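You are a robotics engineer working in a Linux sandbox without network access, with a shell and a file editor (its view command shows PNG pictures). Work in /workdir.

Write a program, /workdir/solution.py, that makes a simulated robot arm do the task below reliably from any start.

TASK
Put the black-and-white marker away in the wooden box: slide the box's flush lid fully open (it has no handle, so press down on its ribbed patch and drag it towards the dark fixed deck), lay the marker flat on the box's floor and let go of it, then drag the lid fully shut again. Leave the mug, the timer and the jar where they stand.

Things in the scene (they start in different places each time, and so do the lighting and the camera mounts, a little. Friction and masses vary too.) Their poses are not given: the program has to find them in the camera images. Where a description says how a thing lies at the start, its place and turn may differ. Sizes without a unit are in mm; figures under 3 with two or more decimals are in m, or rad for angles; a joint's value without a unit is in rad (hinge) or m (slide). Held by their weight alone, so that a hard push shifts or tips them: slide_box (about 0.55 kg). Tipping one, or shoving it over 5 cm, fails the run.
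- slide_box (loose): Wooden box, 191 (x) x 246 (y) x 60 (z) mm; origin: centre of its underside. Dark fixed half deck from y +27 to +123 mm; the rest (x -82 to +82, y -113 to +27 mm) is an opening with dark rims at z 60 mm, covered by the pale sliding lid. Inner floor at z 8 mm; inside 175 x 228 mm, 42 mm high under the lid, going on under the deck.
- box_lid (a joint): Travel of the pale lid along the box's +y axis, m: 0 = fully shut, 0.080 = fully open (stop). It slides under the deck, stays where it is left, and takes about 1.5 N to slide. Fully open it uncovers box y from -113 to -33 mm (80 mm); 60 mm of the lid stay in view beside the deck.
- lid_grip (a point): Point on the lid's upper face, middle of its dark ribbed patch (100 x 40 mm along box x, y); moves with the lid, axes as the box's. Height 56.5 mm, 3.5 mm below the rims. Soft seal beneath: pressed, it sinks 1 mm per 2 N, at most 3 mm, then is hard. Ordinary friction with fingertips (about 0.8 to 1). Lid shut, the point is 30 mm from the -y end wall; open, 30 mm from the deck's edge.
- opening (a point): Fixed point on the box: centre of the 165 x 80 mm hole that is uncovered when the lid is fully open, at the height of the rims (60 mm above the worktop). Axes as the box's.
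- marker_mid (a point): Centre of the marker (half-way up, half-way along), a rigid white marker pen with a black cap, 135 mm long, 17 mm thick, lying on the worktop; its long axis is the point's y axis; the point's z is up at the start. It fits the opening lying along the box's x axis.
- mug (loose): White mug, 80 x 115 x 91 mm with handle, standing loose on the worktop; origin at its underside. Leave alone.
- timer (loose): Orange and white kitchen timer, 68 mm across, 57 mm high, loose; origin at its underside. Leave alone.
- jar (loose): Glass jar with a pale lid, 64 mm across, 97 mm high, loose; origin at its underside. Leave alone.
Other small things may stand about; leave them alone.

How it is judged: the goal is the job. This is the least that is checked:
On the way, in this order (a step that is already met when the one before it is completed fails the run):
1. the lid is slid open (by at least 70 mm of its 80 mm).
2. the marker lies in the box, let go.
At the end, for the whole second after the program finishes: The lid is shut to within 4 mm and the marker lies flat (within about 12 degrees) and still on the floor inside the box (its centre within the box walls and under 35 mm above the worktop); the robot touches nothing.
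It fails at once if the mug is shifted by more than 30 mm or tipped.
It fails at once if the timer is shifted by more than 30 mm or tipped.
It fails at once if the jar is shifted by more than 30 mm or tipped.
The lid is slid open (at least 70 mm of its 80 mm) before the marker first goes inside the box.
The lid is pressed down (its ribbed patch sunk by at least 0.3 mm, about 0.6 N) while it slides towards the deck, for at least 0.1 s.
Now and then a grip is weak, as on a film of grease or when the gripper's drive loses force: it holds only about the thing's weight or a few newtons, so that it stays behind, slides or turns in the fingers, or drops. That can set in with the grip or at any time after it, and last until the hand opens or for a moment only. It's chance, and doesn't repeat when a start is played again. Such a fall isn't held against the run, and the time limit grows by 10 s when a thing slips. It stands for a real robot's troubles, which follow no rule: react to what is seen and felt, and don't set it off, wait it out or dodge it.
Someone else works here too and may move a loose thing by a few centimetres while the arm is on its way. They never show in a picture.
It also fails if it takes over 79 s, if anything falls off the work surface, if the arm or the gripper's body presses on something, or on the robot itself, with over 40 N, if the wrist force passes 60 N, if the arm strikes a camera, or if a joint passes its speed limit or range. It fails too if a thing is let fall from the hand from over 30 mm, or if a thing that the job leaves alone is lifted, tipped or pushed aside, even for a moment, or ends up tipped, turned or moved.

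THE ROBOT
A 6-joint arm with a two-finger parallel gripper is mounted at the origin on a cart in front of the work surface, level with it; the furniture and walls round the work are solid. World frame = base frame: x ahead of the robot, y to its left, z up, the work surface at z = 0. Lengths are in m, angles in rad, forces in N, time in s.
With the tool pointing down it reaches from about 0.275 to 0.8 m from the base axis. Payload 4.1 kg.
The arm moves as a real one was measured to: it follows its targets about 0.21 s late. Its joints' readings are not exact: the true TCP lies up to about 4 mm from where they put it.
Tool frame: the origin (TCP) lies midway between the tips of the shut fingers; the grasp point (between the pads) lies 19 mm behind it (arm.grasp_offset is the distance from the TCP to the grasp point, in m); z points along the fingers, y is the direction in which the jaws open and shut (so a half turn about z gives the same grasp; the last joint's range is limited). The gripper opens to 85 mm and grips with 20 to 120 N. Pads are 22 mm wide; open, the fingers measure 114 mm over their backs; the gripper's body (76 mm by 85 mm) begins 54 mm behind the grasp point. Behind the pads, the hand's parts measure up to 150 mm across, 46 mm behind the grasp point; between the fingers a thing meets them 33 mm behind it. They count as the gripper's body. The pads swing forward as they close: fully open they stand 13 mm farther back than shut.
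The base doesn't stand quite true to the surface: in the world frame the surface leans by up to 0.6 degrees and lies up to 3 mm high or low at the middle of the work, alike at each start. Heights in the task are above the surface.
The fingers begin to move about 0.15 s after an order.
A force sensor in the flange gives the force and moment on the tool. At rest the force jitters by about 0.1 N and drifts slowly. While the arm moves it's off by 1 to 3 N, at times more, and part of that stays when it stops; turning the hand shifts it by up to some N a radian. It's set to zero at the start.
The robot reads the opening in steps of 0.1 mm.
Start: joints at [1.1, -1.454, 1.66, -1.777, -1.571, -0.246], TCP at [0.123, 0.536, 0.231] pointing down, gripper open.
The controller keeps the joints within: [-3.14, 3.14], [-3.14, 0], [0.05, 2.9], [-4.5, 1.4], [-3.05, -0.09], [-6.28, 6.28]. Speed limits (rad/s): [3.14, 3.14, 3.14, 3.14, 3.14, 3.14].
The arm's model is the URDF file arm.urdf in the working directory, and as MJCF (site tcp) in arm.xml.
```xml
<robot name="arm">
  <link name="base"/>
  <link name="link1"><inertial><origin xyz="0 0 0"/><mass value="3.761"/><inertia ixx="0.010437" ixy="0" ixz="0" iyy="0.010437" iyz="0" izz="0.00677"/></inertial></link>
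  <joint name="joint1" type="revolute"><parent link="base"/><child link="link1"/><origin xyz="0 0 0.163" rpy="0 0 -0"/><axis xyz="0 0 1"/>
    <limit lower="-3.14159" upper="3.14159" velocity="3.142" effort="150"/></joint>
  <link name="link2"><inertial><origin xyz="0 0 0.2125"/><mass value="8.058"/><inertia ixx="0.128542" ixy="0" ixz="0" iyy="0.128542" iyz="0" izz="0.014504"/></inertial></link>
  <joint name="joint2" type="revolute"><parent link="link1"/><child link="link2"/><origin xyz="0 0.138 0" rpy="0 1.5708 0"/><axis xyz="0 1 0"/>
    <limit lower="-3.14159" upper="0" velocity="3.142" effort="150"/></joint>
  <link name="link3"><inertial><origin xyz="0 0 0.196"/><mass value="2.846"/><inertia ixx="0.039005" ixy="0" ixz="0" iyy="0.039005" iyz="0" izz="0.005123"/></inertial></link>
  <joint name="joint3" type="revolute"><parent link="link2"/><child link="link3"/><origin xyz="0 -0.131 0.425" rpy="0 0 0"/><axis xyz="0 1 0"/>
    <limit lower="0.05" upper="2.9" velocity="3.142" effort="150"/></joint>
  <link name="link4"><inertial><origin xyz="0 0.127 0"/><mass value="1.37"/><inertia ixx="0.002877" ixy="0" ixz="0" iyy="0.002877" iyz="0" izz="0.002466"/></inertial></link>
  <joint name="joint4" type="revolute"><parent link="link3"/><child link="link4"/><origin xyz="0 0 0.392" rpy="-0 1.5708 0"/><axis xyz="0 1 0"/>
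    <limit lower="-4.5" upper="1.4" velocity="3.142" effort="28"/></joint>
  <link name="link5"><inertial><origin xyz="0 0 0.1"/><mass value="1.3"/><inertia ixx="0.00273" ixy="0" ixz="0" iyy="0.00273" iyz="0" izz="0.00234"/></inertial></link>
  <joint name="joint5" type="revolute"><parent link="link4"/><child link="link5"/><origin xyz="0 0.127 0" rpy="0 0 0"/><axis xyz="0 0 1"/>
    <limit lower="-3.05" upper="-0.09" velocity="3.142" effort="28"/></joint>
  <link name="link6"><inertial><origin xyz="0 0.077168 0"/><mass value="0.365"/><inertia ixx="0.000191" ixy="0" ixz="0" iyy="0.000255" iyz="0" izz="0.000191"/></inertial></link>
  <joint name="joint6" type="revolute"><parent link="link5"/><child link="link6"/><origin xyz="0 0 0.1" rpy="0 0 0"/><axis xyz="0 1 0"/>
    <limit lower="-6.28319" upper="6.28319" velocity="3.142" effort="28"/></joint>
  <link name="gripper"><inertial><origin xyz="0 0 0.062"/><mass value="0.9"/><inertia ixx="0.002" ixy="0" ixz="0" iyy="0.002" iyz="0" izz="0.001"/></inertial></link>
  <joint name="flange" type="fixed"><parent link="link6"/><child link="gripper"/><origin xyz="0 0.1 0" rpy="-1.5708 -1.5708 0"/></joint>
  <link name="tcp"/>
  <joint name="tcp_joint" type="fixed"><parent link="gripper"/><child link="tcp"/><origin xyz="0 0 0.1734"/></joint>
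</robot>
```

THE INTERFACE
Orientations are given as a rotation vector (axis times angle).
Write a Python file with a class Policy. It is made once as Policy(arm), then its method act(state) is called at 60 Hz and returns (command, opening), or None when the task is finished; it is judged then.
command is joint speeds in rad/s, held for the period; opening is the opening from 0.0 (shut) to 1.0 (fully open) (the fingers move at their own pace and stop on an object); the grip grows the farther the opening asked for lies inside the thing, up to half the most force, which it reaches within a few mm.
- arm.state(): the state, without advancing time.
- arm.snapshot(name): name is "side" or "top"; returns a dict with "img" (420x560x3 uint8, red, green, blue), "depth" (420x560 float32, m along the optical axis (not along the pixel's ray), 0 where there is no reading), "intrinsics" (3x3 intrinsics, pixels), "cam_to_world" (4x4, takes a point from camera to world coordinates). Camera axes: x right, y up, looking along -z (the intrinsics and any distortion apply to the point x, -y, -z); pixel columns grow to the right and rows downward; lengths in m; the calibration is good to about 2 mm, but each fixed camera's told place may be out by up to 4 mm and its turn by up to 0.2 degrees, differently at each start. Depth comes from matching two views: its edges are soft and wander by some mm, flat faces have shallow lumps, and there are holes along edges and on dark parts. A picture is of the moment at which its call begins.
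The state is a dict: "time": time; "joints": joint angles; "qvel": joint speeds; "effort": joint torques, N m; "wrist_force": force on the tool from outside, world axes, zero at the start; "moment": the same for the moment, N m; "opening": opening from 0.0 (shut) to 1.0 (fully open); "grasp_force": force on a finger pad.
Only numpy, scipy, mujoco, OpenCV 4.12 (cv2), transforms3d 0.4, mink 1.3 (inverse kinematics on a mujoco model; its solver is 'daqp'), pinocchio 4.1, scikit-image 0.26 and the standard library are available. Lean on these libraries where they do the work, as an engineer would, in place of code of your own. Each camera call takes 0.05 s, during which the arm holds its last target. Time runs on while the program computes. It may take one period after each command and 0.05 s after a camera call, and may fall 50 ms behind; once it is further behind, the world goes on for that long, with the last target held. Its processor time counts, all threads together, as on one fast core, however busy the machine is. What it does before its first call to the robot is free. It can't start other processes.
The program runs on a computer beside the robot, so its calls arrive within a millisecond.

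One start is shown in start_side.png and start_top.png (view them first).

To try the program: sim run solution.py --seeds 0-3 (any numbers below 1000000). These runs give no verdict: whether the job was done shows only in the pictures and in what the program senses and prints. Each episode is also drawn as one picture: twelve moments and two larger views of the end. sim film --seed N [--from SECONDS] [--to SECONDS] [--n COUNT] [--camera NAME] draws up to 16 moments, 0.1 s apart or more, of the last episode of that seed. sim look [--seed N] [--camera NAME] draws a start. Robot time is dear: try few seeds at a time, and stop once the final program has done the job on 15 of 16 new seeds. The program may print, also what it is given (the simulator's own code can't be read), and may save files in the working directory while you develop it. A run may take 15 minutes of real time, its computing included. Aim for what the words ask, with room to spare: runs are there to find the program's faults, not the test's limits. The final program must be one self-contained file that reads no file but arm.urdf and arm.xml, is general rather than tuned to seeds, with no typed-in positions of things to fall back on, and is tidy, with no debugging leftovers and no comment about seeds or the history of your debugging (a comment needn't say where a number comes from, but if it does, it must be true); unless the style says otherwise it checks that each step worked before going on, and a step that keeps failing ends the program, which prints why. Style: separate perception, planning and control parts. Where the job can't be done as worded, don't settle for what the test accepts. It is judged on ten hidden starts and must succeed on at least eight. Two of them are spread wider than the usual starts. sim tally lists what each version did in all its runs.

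View /workdir/start_side.png

View /workdir/start_top.png

```bash
cd /workdir; ls -la; cat arm.xml; sim --help; nproc; python -V
```

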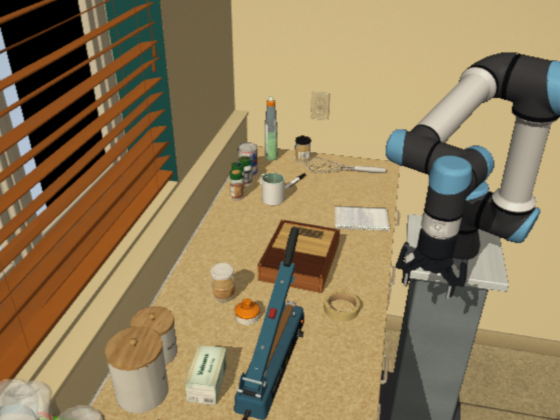

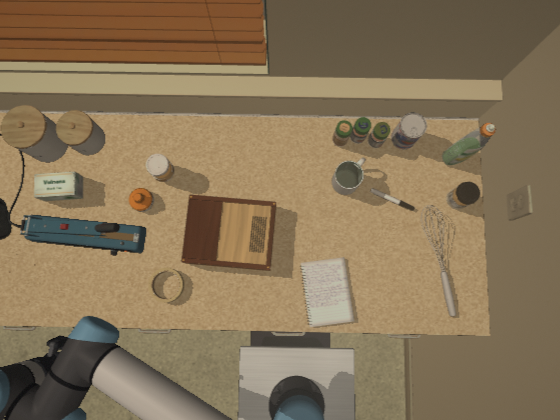

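```text
total 620
drwxr-xr-x  3 agent agent   4096 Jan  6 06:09 .
drwxr-xr-x 23 root  root    4096 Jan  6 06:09 ..
-rw-r--r--  1 agent agent   2853 Jan  1  1970 arm.urdf
-rw-r--r--  1 agent agent   1908 Jan  1  1970 arm.xml
drwxr-xr-x  2 agent agent   4096 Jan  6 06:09 pics
-rw-r--r--  1 agent agent 319591 Jan  1  1970 start_side.png
-rw-r--r--  1 agent agent 289428 Jan  1  1970 start_top.png
<mujoco model="arm">
  <compiler angle="radian" eulerseq="XYZ"/>
  <worldbody>
    <body name="link1" pos="0 0 0.163" euler="0 0 -0">
      <joint name="joint1" axis="0 0 1" range="-3.14159 3.14159" armature="2.92"/>
      <inertial pos="0 0 0" mass="3.761" fullinertia="0.010437 0.010437 0.00677 0 0 0"/>
      <body name="link2" pos="0 0.138 0" euler="0 1.5708 0">
        <joint name="joint2" axis="0 1 0" range="-3.14159 0" armature="2.92"/>
        <inertial pos="0 0 0.2125" mass="8.058" fullinertia="0.128542 0.128542 0.014504 0 0 0"/>
        <body name="link3" pos="0 -0.131 0.425" euler="0 0 0">
          <joint name="joint3" axis="0 1 0" range="0.05 2.9" armature="2.59"/>
          <inertial pos="0 0 0.196" mass="2.846" fullinertia="0.039005 0.039005 0.005123 0 0 0"/>
          <body name="link4" pos="0 0 0.392" euler="-0 1.5708 0">
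            <joint name="joint4" axis="0 1 0" range="-4.5 1.4" armature="0.302"/>
            <inertial pos="0 0.127 0" mass="1.37" fullinertia="0.002877 0.002877 0.002466 0 0 0"/>
            <body name="link5" pos="0 0.127 0" euler="0 0 0">
              <joint name="joint5" axis="0 0 1" range="-3.05 -0.09" armature="0.297"/>
              <inertial pos="0 0 0.1" mass="1.3" fullinertia="0.00273 0.00273 0.00234 0 0 0"/>
              <body name="link6" pos="0 0 0.1" euler="0 0 0">
                <joint name="joint6" axis="0 1 0" range="-6.28319 6.28319" armature="0.292"/>
                <inertial pos="0 0.077168 0" mass="0.365" fullinertia="0.000191 0.000255 0.000191 0 0 0"/>
                <body name="gripper" pos="0 0.1 0" euler="-1.5708 -1.5708 0">
                  <inertial pos="0 0 0.062" mass="0.9" diaginertia="0.002 0.002 0.001"/>
                  <site name="tcp" pos="0 0 0.1734"/>
                </body>
              </body>
            </body>
          </body>
        </body>
      </body>
    </body>
  </worldbody>
</mujoco>usage: sim [-h] {run,look,film,tally} ...

positional arguments:
  {run,look,film,tally}

options:
  -h, --help            show this help message and exit
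4
Python 3.13.15
```

```bash
cd /workdir; sim run --help; sim look --help; sim film --help; sim tally --help; ls pics
mkdir -p dev; cat > dev/grab.py <<'E'
import numpy as np, pickle, time, os
class Policy:
    def __init__(s, arm):
        s.arm=arm
        print([a for a in dir(arm) if not a.startswith('_')], arm.grasp_offset)
        d={}
        for n in ('top','side'):
            d[n]=[arm.snapshot(n) for _ in range(3)]
        d['state']=arm.state()
        print(d['state'])
        for n in ('top','side'):
            print({k:v for k,v in d[n][0].items() if k not in('img','depth')})
        i=0
        while os.path.exists(f'/workdir/dev/g{i}.pkl'): i+=1
        pickle.dump(d,open(f'/workdir/dev/g{i}.pkl','wb')); print('saved',i)
    def act(s,st): return None
E
sim run dev/grab.py --seeds 0-0; ls dev pics
```

```text
usage: sim run [-h] [--seeds SEEDS] [--film] program

positional arguments:
  program

options:
  -h, --help     show this help message and exit
  --seeds SEEDS
  --film
usage: sim look [-h] [--seed SEED] [--camera CAMERA]

options:
  -h, --help       show this help message and exit
  --seed SEED
  --camera CAMERA
usage: sim film [-h] [--seed SEED] [--from START] [--to STOP] [--n N]
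                [--camera CAMERA]

options:
  -h, --help       show this help message and exit
  --seed SEED
  --from START
  --to STOP
  --n N
  --camera CAMERA
usage: sim tally [-h] [program]

positional arguments:
  program

options:
  -h, --help  show this help message and exit
seed 0: ran (1.6 s)
  peaks (forces smoothed over 0.04 s; joint_speed as a share of its limit): {'wrist_N': 0.02, 'joint_speed': 0.0}
  printed:
    ['Unreachable', 'grasp_offset', 'snapshot', 'state'] 0.0187
    {'time': 0.3, 'joints': array([ 1.099896, -1.4535  ,  1.659996, -1.777296, -1.5708  , -0.246096]), 'qvel': array([-6.34917447e-04,  1.13136823e-03,  2.46366417e-04, -2.10024430e-03,
           -4.34161802e-05,  3.78509003e-04]), 'effort': array([-1.02049530e-01, -2.80664761e+01, -2.26854558e+01, -2.53076090e+00,
           -5.40757134e-03,  1.66477006e-03]), 'wrist_force': array([-0.14199643,  0.05024357, -0.1055818 ]), 'moment': array([ 0.00888434, -0.00156479, -0.00017191]), 'grasp_force': 0.0, 'opening': 0.9998360655737705}
    {'intrinsics': array([[477.86575987,   0.        , 275.92149981],
           [  0.        , 477.86575987, 212.38524086],
           [  0.        ,   0.        ,   1.        ]]), 'cam_to_world': array([[ 0.00400335,  0.98258662, -0.18576196,  0.29385566],
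           [-0.99999025,  0.00358731, -0.00257572,  0.08334926],
           [-0.00186448,  0.18577046,  0.9825914 ,  1.35948096],
           [ 0.        ,  0.        ,  0.        ,  1.        ]])}
    {'intrinsics': array([[561.73590948,   0.        , 286.03793858],
           [  0.        , 561.73590948, 212.7513227 ],
           [  0.        ,   0.        ,   1.        ]]), 'cam_to_world': array([[-0.98100883,  0.09650519, -0.16825105,  0.21785425],
           [-0.19368638, -0.53371463,  0.82318545,  1.53026573],
           [-0.01035638,  0.84014013,  0.54227051,  1.03831059],
           [ 0.        ,  0.        ,  0.        ,  1.        ]])}
    saved 0
1 run
dev:
g0.pkl
grab.py

pics:
```

```bash
cd /workdir; sim run dev/grab.py --seeds 1-11 | grep -E "seed|saved"; sim look --seed 1; ls dev pics
cat > dev/v.py <<'E'
import pickle,cv2,numpy as np
ims=[];ims2=[]
for i in range(12):
    d=pickle.load(open(f'dev/g{i}.pkl','rb'))
    ims.append(d['top'][0]['img'][...,::-1]); ims2.append(d['side'][0]['img'][...,::-1])
cv2.imwrite('dev/tops.png',np.vstack([np.hstack(ims[r*3:r*3+3]) for r in range(4)]))
cv2.imwrite('dev/sides.png',np.vstack([np.hstack(ims2[r*3:r*3+3]) for r in range(4)]))
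E
python dev/v.py
```

View /workdir/dev/tops.png

View /workdir/dev/sides.png

```text
seed 1: ran (1.6 s)
    saved 2
seed 2: ran (1.6 s)
    saved 3
seed 3: ran (1.6 s)
    saved 1
seed 4: ran (1.6 s)
    saved 4
seed 5: ran (1.6 s)
    saved 5
seed 6: ran (1.6 s)
    saved 6
seed 7: ran (1.6 s)
    saved 8
seed 8: ran (1.6 s)
    saved 7
seed 9: ran (1.6 s)
    saved 10
seed 10: ran (1.6 s)
    saved 9
seed 11: ran (1.6 s)
    saved 11
picture: /workdir/pics/look_1.png
dev:
g0.pkl
g1.pkl
g10.pkl
g11.pkl
g2.pkl
g3.pkl
g4.pkl
g5.pkl
g6.pkl
g7.pkl
g8.pkl
g9.pkl
grab.py

pics:
look_1.png
```

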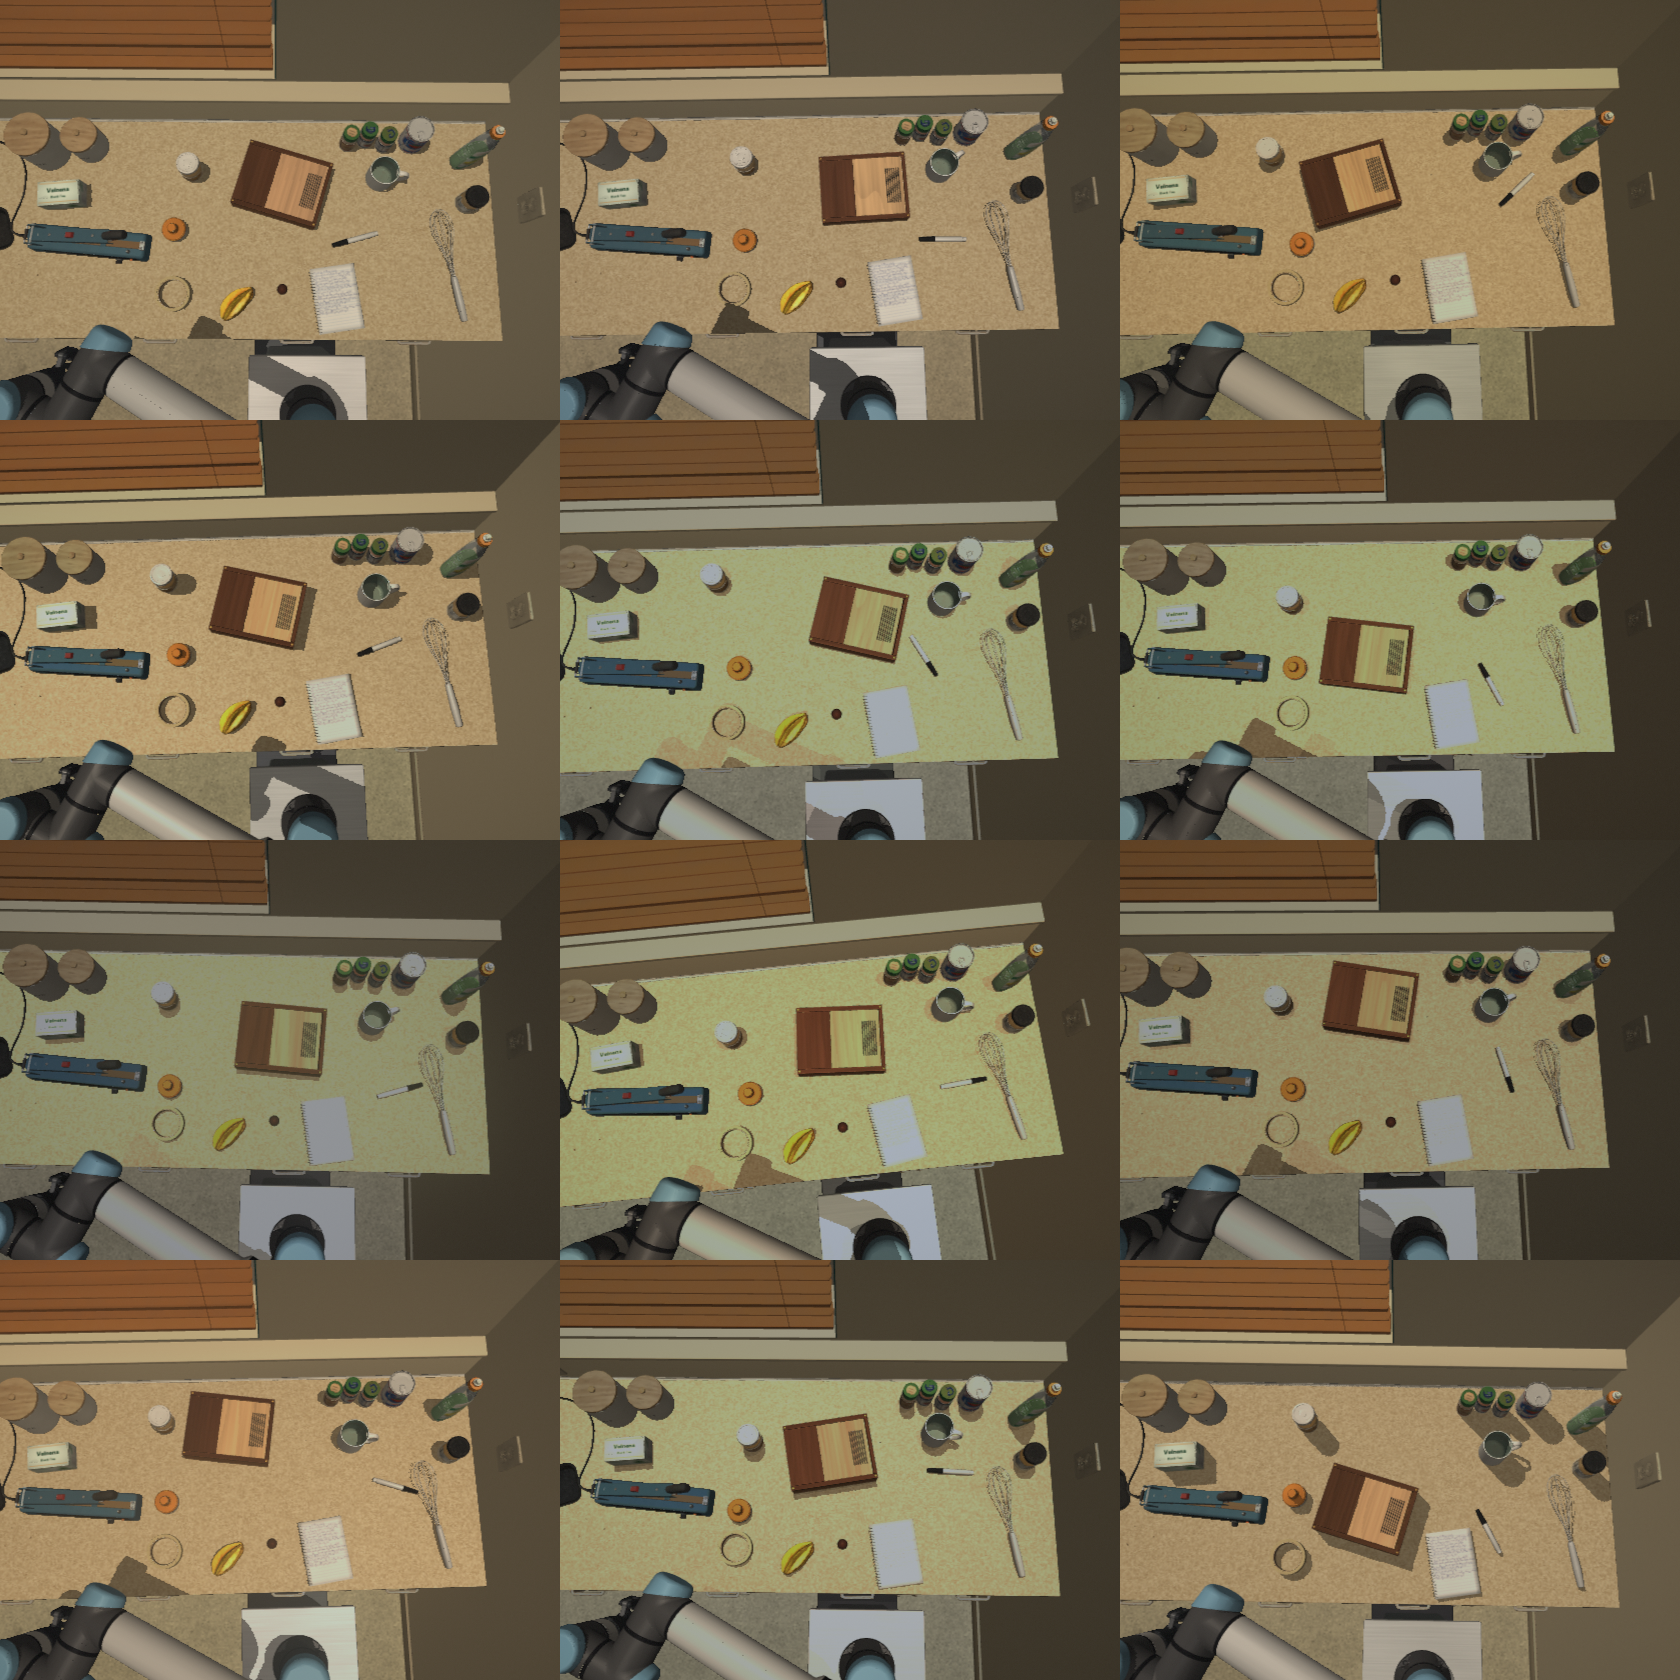

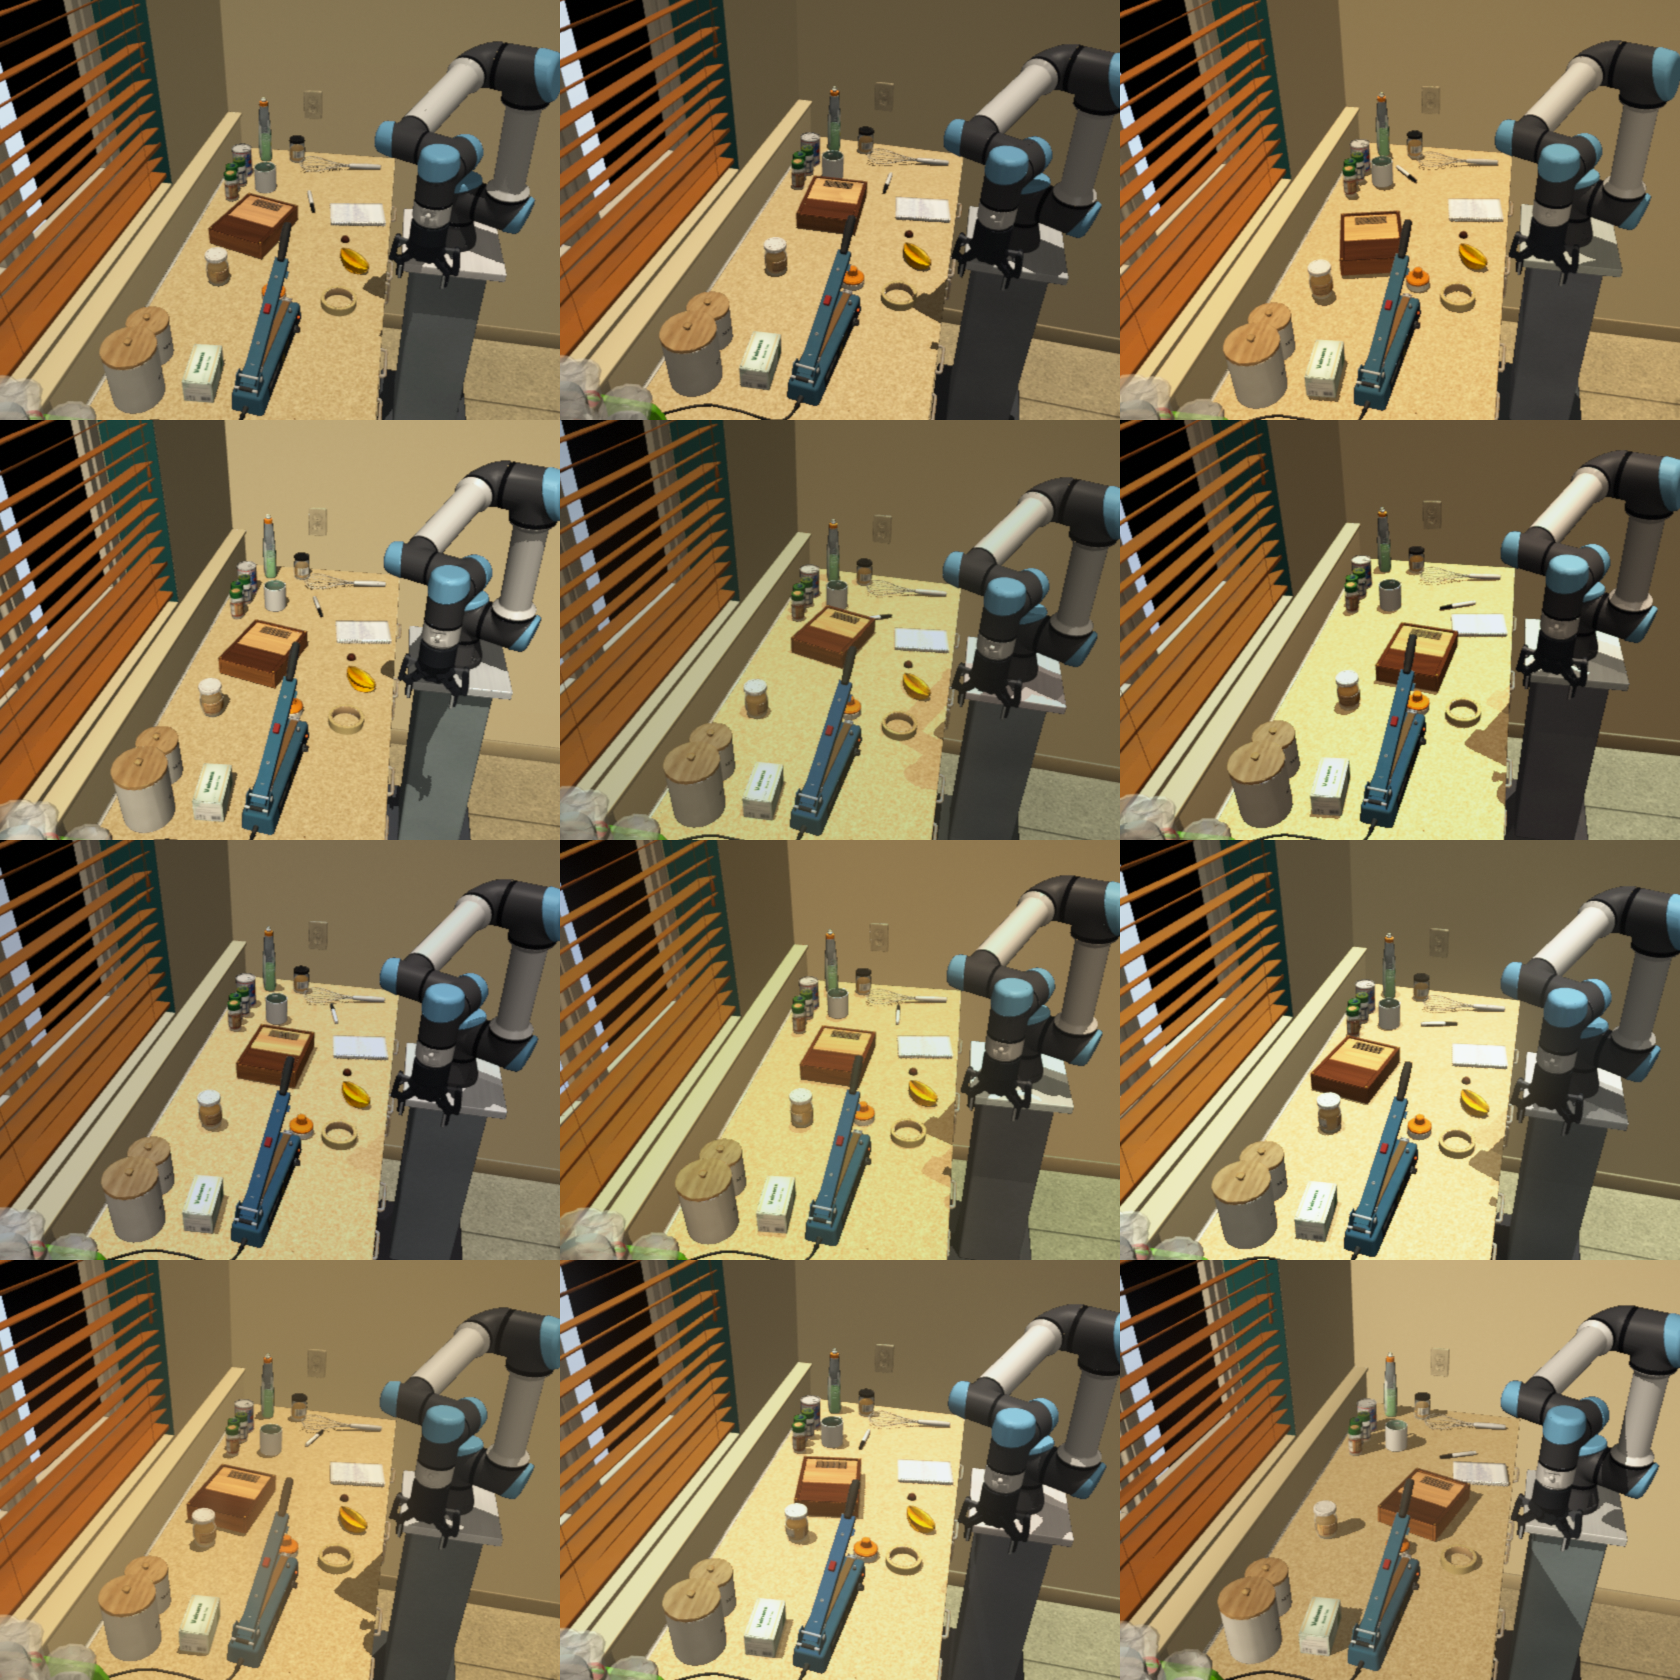

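```bash
cd /workdir; cat > dev/h.py <<'E'
import pickle,cv2,numpy as np,sys
def cloud(s):
    K=s['intrinsics'];T=s['cam_to_world'];d=s['depth']
    v,u=np.mgrid[:420,:560]
    P=np.stack([(u-K[0,2])/K[0,0]*d,-(v-K[1,2])/K[1,1]*d,-d],-1)
    return P@T[:3,:3].T+T[:3,3]
if __name__=='__main__':
  rows=[]
  for i in (0,6,9):
    d=pickle.load(open(f'dev/g{i}.pkl','rb'))
    s=d['top'][0];P=cloud(s)
    z=P[...,2]
    c=cv2.applyColorMap(np.clip((z+.01)/.1*255,0,255).astype(np.uint8),cv2.COLORMAP_TURBO);c[s['depth']==0]=0
    sl=np.s_[100:290,160:480]
    rows.append(np.hstack([cv2.resize(a[sl],None,fx=3,fy=3,interpolation=cv2.INTER_NEAREST) for a in (s['img'][...,::-1],c)]))
    a,b=d['top'][0],d['top'][1]
    m=(a['depth']>0)&(b['depth']>0)
    print(np.std((a['depth']-b['depth'])[200:300,380:420]), np.std(z[260:300,380:420]),np.mean(z[260:300,380:420]), np.std((a['img'].astype(float)-b['img'])))
    for (u,v) in [(110,235),(120,235),(125,235),(490,130),(300,90),(500,300),(300,330),(300,125)]: print((u,v),P[v,u].round(3))
    m=(s['depth']>0)&(P[...,0]>.25)&(P[...,0]<.6)&(P[...,1]>.3)&(P[...,1]<.7)
    Q=P[m];print('lever',Q[np.argmax(Q[:,2])])
  cv2.imwrite('dev/o.png',np.vstack(rows))
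E
python dev/h.py
```

View /workdir/dev/o.png

```text
0.105734184 0.07598234105902445 0.00369550820716867 0.8878933117805855
(110, 235) [0.445 0.466 0.276]
(120, 235) [0.442 0.437 0.294]
(125, 235) [0.448 0.44  0.25 ]
(490, 130) [0.294 0.083 1.359]
(300, 90) [0.855 0.023 0.16 ]
(500, 300) [ 0.304 -0.54   0.001]
(300, 330) [ 0.22   0.019 -0.002]
(300, 125) [ 0.818  0.016 -0.001]
lever [0.25022057 0.37869413 0.52047237]
0.12281864 0.11872224155053158 0.0176172180772529 0.9623541057379154
(110, 235) [0.442 0.522 0.074]
(120, 235) [0.442 0.494 0.076]
(125, 235) [0.442 0.48  0.078]
(490, 130) [ 0.705 -0.465  0.244]
(300, 90) [0.838 0.006 0.164]
(500, 300) [ 0.289 -0.536  0.087]
(300, 330) [0.28  0.052 1.383]
(300, 125) [ 0.797 -0.001  0.006]
lever [0.43664801 0.44002408 0.302008  ]
0.1245597 0.06917775442978512 0.006110618138718089 0.8770161063072647
(110, 235) [0.44  0.437 0.298]
(120, 235) [0.471 0.485 0.075]
(125, 235) [0.471 0.473 0.07 ]
(490, 130) [ 0.72  -0.535  0.15 ]
(300, 90) [ 0.844 -0.021  0.163]
(500, 300) [ 0.265 -0.534  0.101]
(300, 330) [0.284 0.068 1.387]
(300, 125) [ 0.803 -0.028  0.005]
lever [0.43938025 0.43466784 0.29901467]
```

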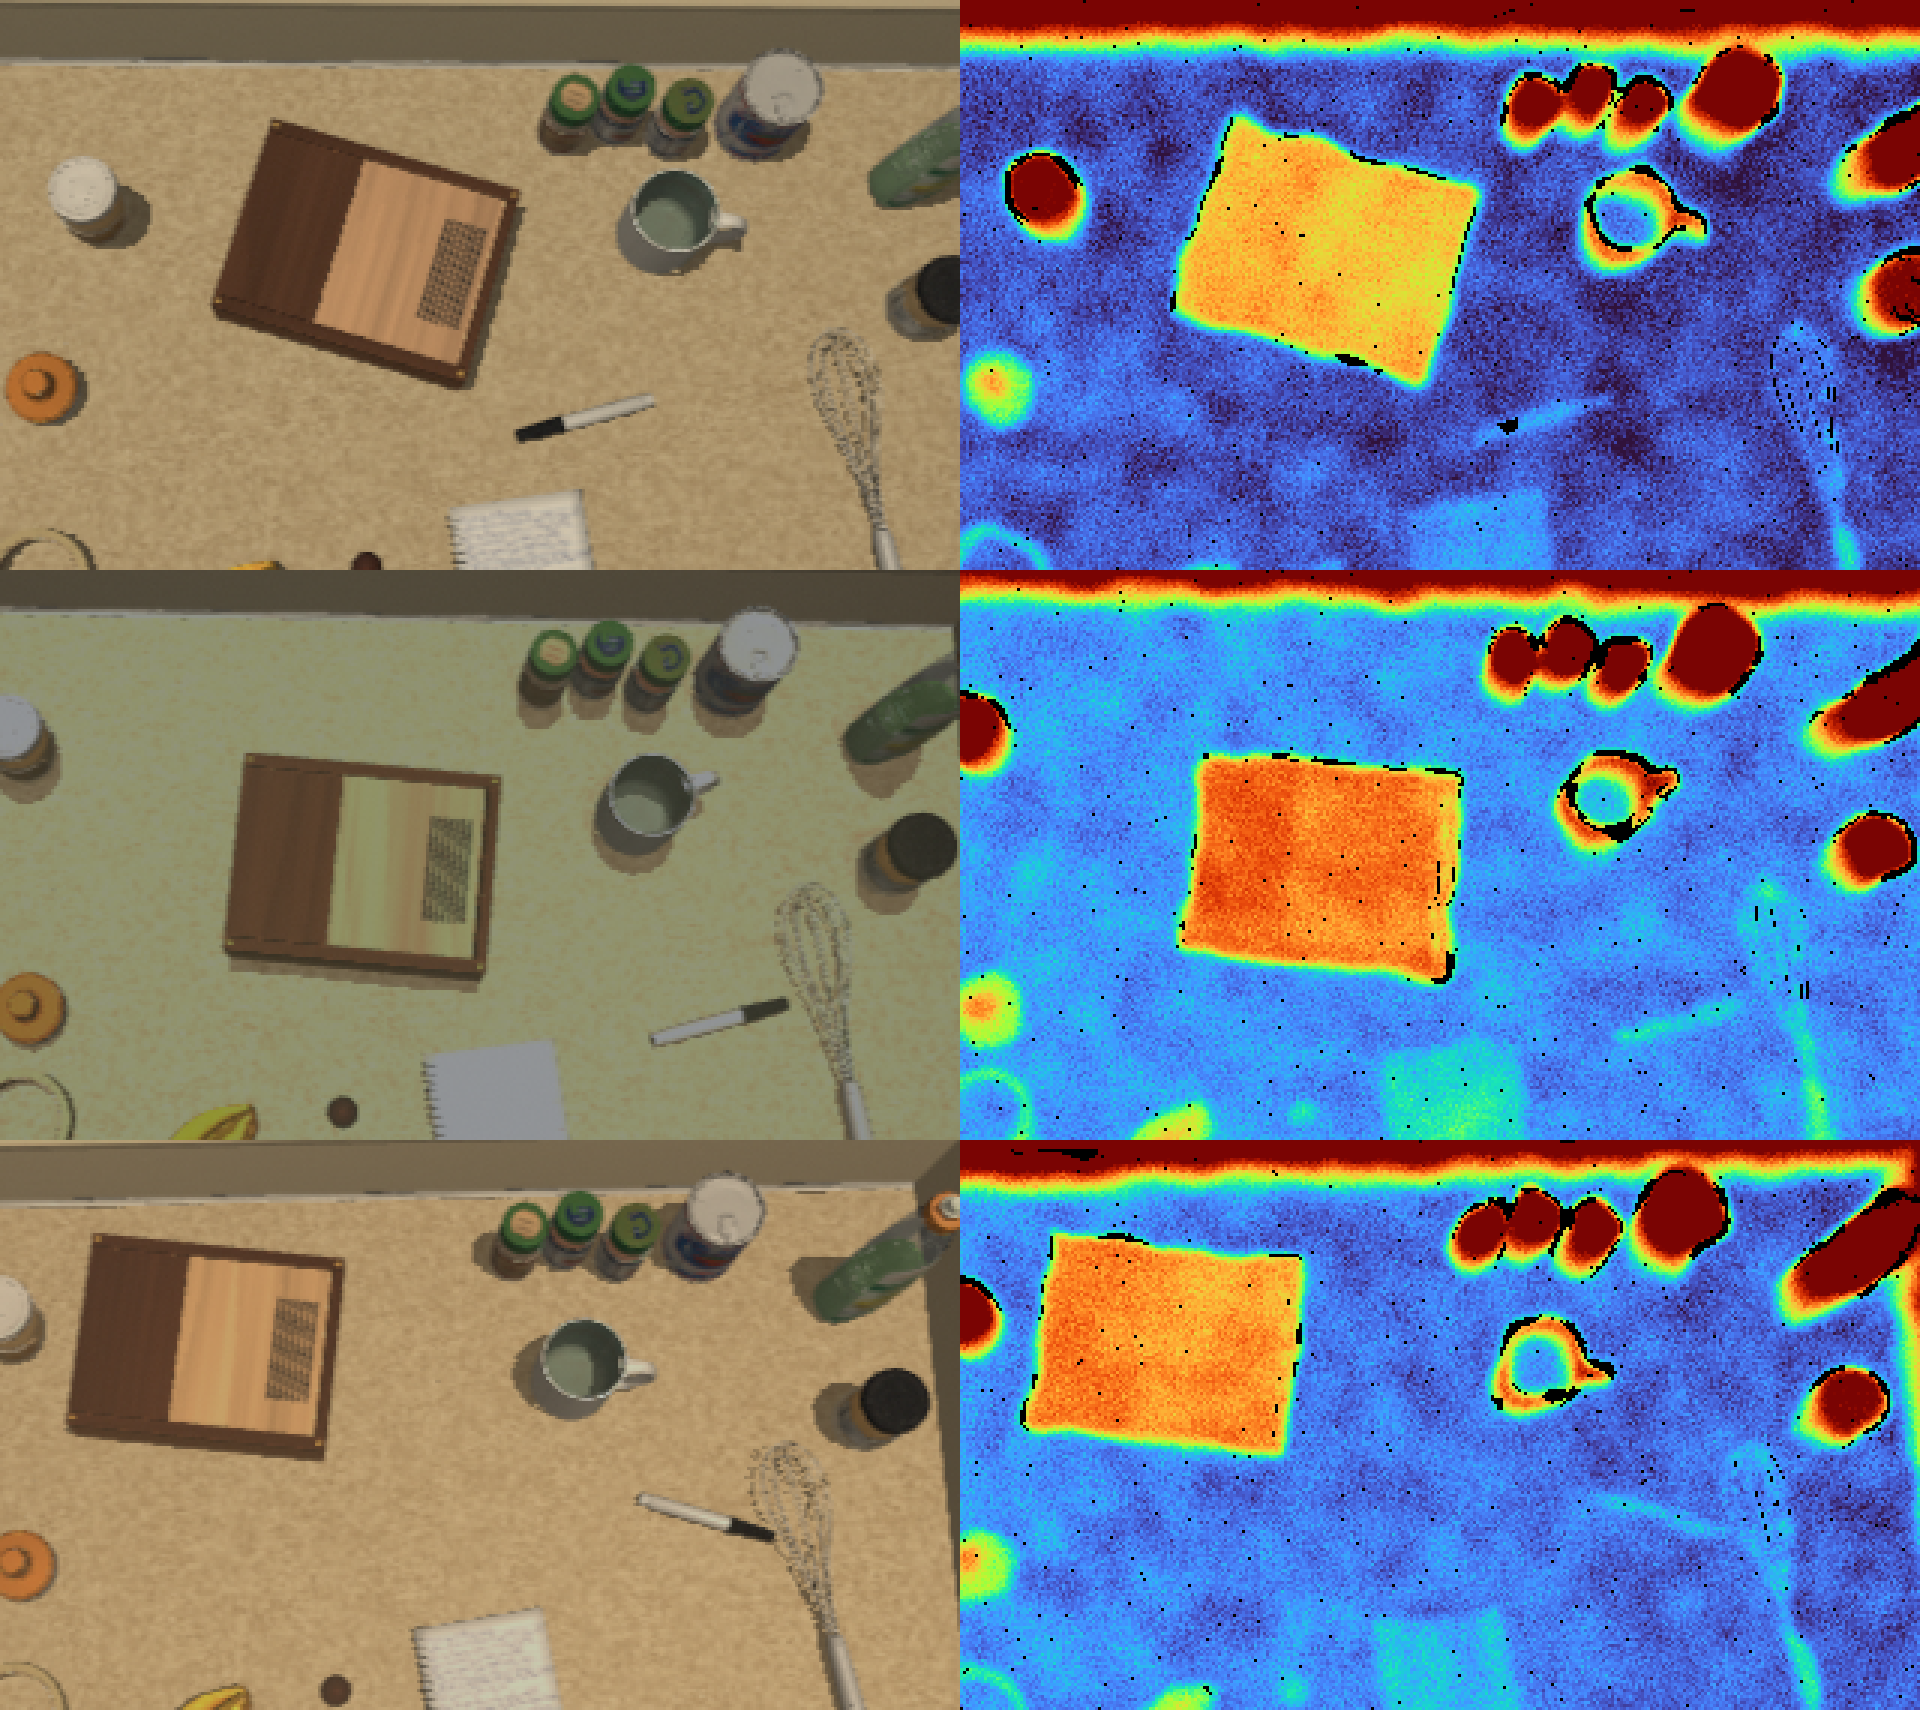

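```bash
cd /workdir; cat > dev/r.py <<'E'
import pickle,cv2,numpy as np,sys
sys.path.insert(0,'dev')
from h import cloud
def proj(s,P):
    K=s['intrinsics'];T=s['cam_to_world']
    Q=(P-T[:3,3])@T[:3,:3]
    return (K[0,2]+K[0,0]*Q[...,0]/-Q[...,2]).astype('f4'),(K[1,2]+K[1,1]*Q[...,1]/Q[...,2]).astype('f4')
rows=[]
for i in range(12):
    d=pickle.load(open(f'dev/g{i}.pkl','rb'))
    s=d['top'][0];P=cloud(s)
    m=(s['depth']>0)&(abs(P[...,2])<.025)&(P[...,0]>.25)&(P[...,0]<.78)&(abs(P[...,1])<.5)
    Q=P[m]
    for _ in range(3):
        A=np.c_[Q[:,:2]-[.5,0],np.ones(len(Q))];c=np.linalg.lstsq(A,Q[:,2],rcond=None)[0];Q=Q[abs(A@c-Q[:,2])<.007]
    h=P[...,2]-((P[...,0]-.5)*c[0]+P[...,1]*c[1]+c[2])
    mk=((h>.04)&(h<.08)&(s['depth']>0)).astype('u1');mk=cv2.morphologyEx(cv2.morphologyEx(mk,cv2.MORPH_CLOSE,np.ones((3,3))),cv2.MORPH_OPEN,np.ones((15,15)))
    n,l,st,_=cv2.connectedComponentsWithStats(mk);k=1+np.argmax(st[1:,4])
    (cx,cy),(w,hh),a=cv2.minAreaRect(P[(l==k)&(s['depth']>0)][:,:2].astype('f4'))
    if w>hh:a+=90
    a=np.radians((a+90)%180-90)
    print(i,c.round(4),round(cx,3),round(cy,3),round(w,3),round(hh,3),np.degrees(a).round(1),np.median(h[l==k]).round(4))
    X,Y=np.meshgrid(np.arange(-.13,.13,.001),np.arange(.15,-.15,-.001))
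    G=np.stack([cx+X*np.cos(a)-Y*np.sin(a),cy+X*np.sin(a)+Y*np.cos(a),0*X+.06],-1)
    rows.append(np.hstack([cv2.remap(d[n][0]['img'][...,::-1].copy(),*proj(d[n][0],G),cv2.INTER_CUBIC) for n in('top','side')]))
cv2.imwrite('dev/o.png',np.vstack([np.hstack(rows[r*3:r*3+3]) for r in range(4)]))
E
python dev/r.py
```

View /workdir/dev/o.png

```text
0 [-0.0041  0.0038 -0.0009] 0.632 0.072 0.255 0.204 -14.6 0.0574
1 [-0.006   0.0011  0.0033] 0.596 -0.003 0.196 0.243 1.6 0.0569
2 [-0.0045  0.0063  0.0007] 0.601 0.197 0.2 0.248 14.0 0.0566
3 [-0.0037  0.0054  0.0021] 0.605 0.123 0.254 0.194 -13.9 0.0577
4 [-0.0085  0.0038 -0.0016] 0.588 0.0 0.249 0.199 -14.5 0.0565
5 [-0.0055  0.0038  0.0093] 0.472 0.157 0.245 0.194 -7.6 0.0557
6 [-0.0029  0.0034  0.0091] 0.563 0.053 0.246 0.195 -3.4 0.0576
7 [-0.0049  0.0051  0.0078] 0.572 0.051 0.243 0.197 -4.2 0.0571
8 [0.0002 0.0044 0.003 ] 0.672 0.125 0.251 0.2 -9.8 0.0567
9 [-0.0045  0.0077  0.0058] 0.664 0.186 0.247 0.195 -6.9 0.0563
10 [-0.0038  0.0034  0.0006] 0.594 0.108 0.204 0.246 8.9 0.0571
11 [-0.0075  0.0032  0.0039] 0.445 0.165 0.235 0.198 -14.4 0.0565
```

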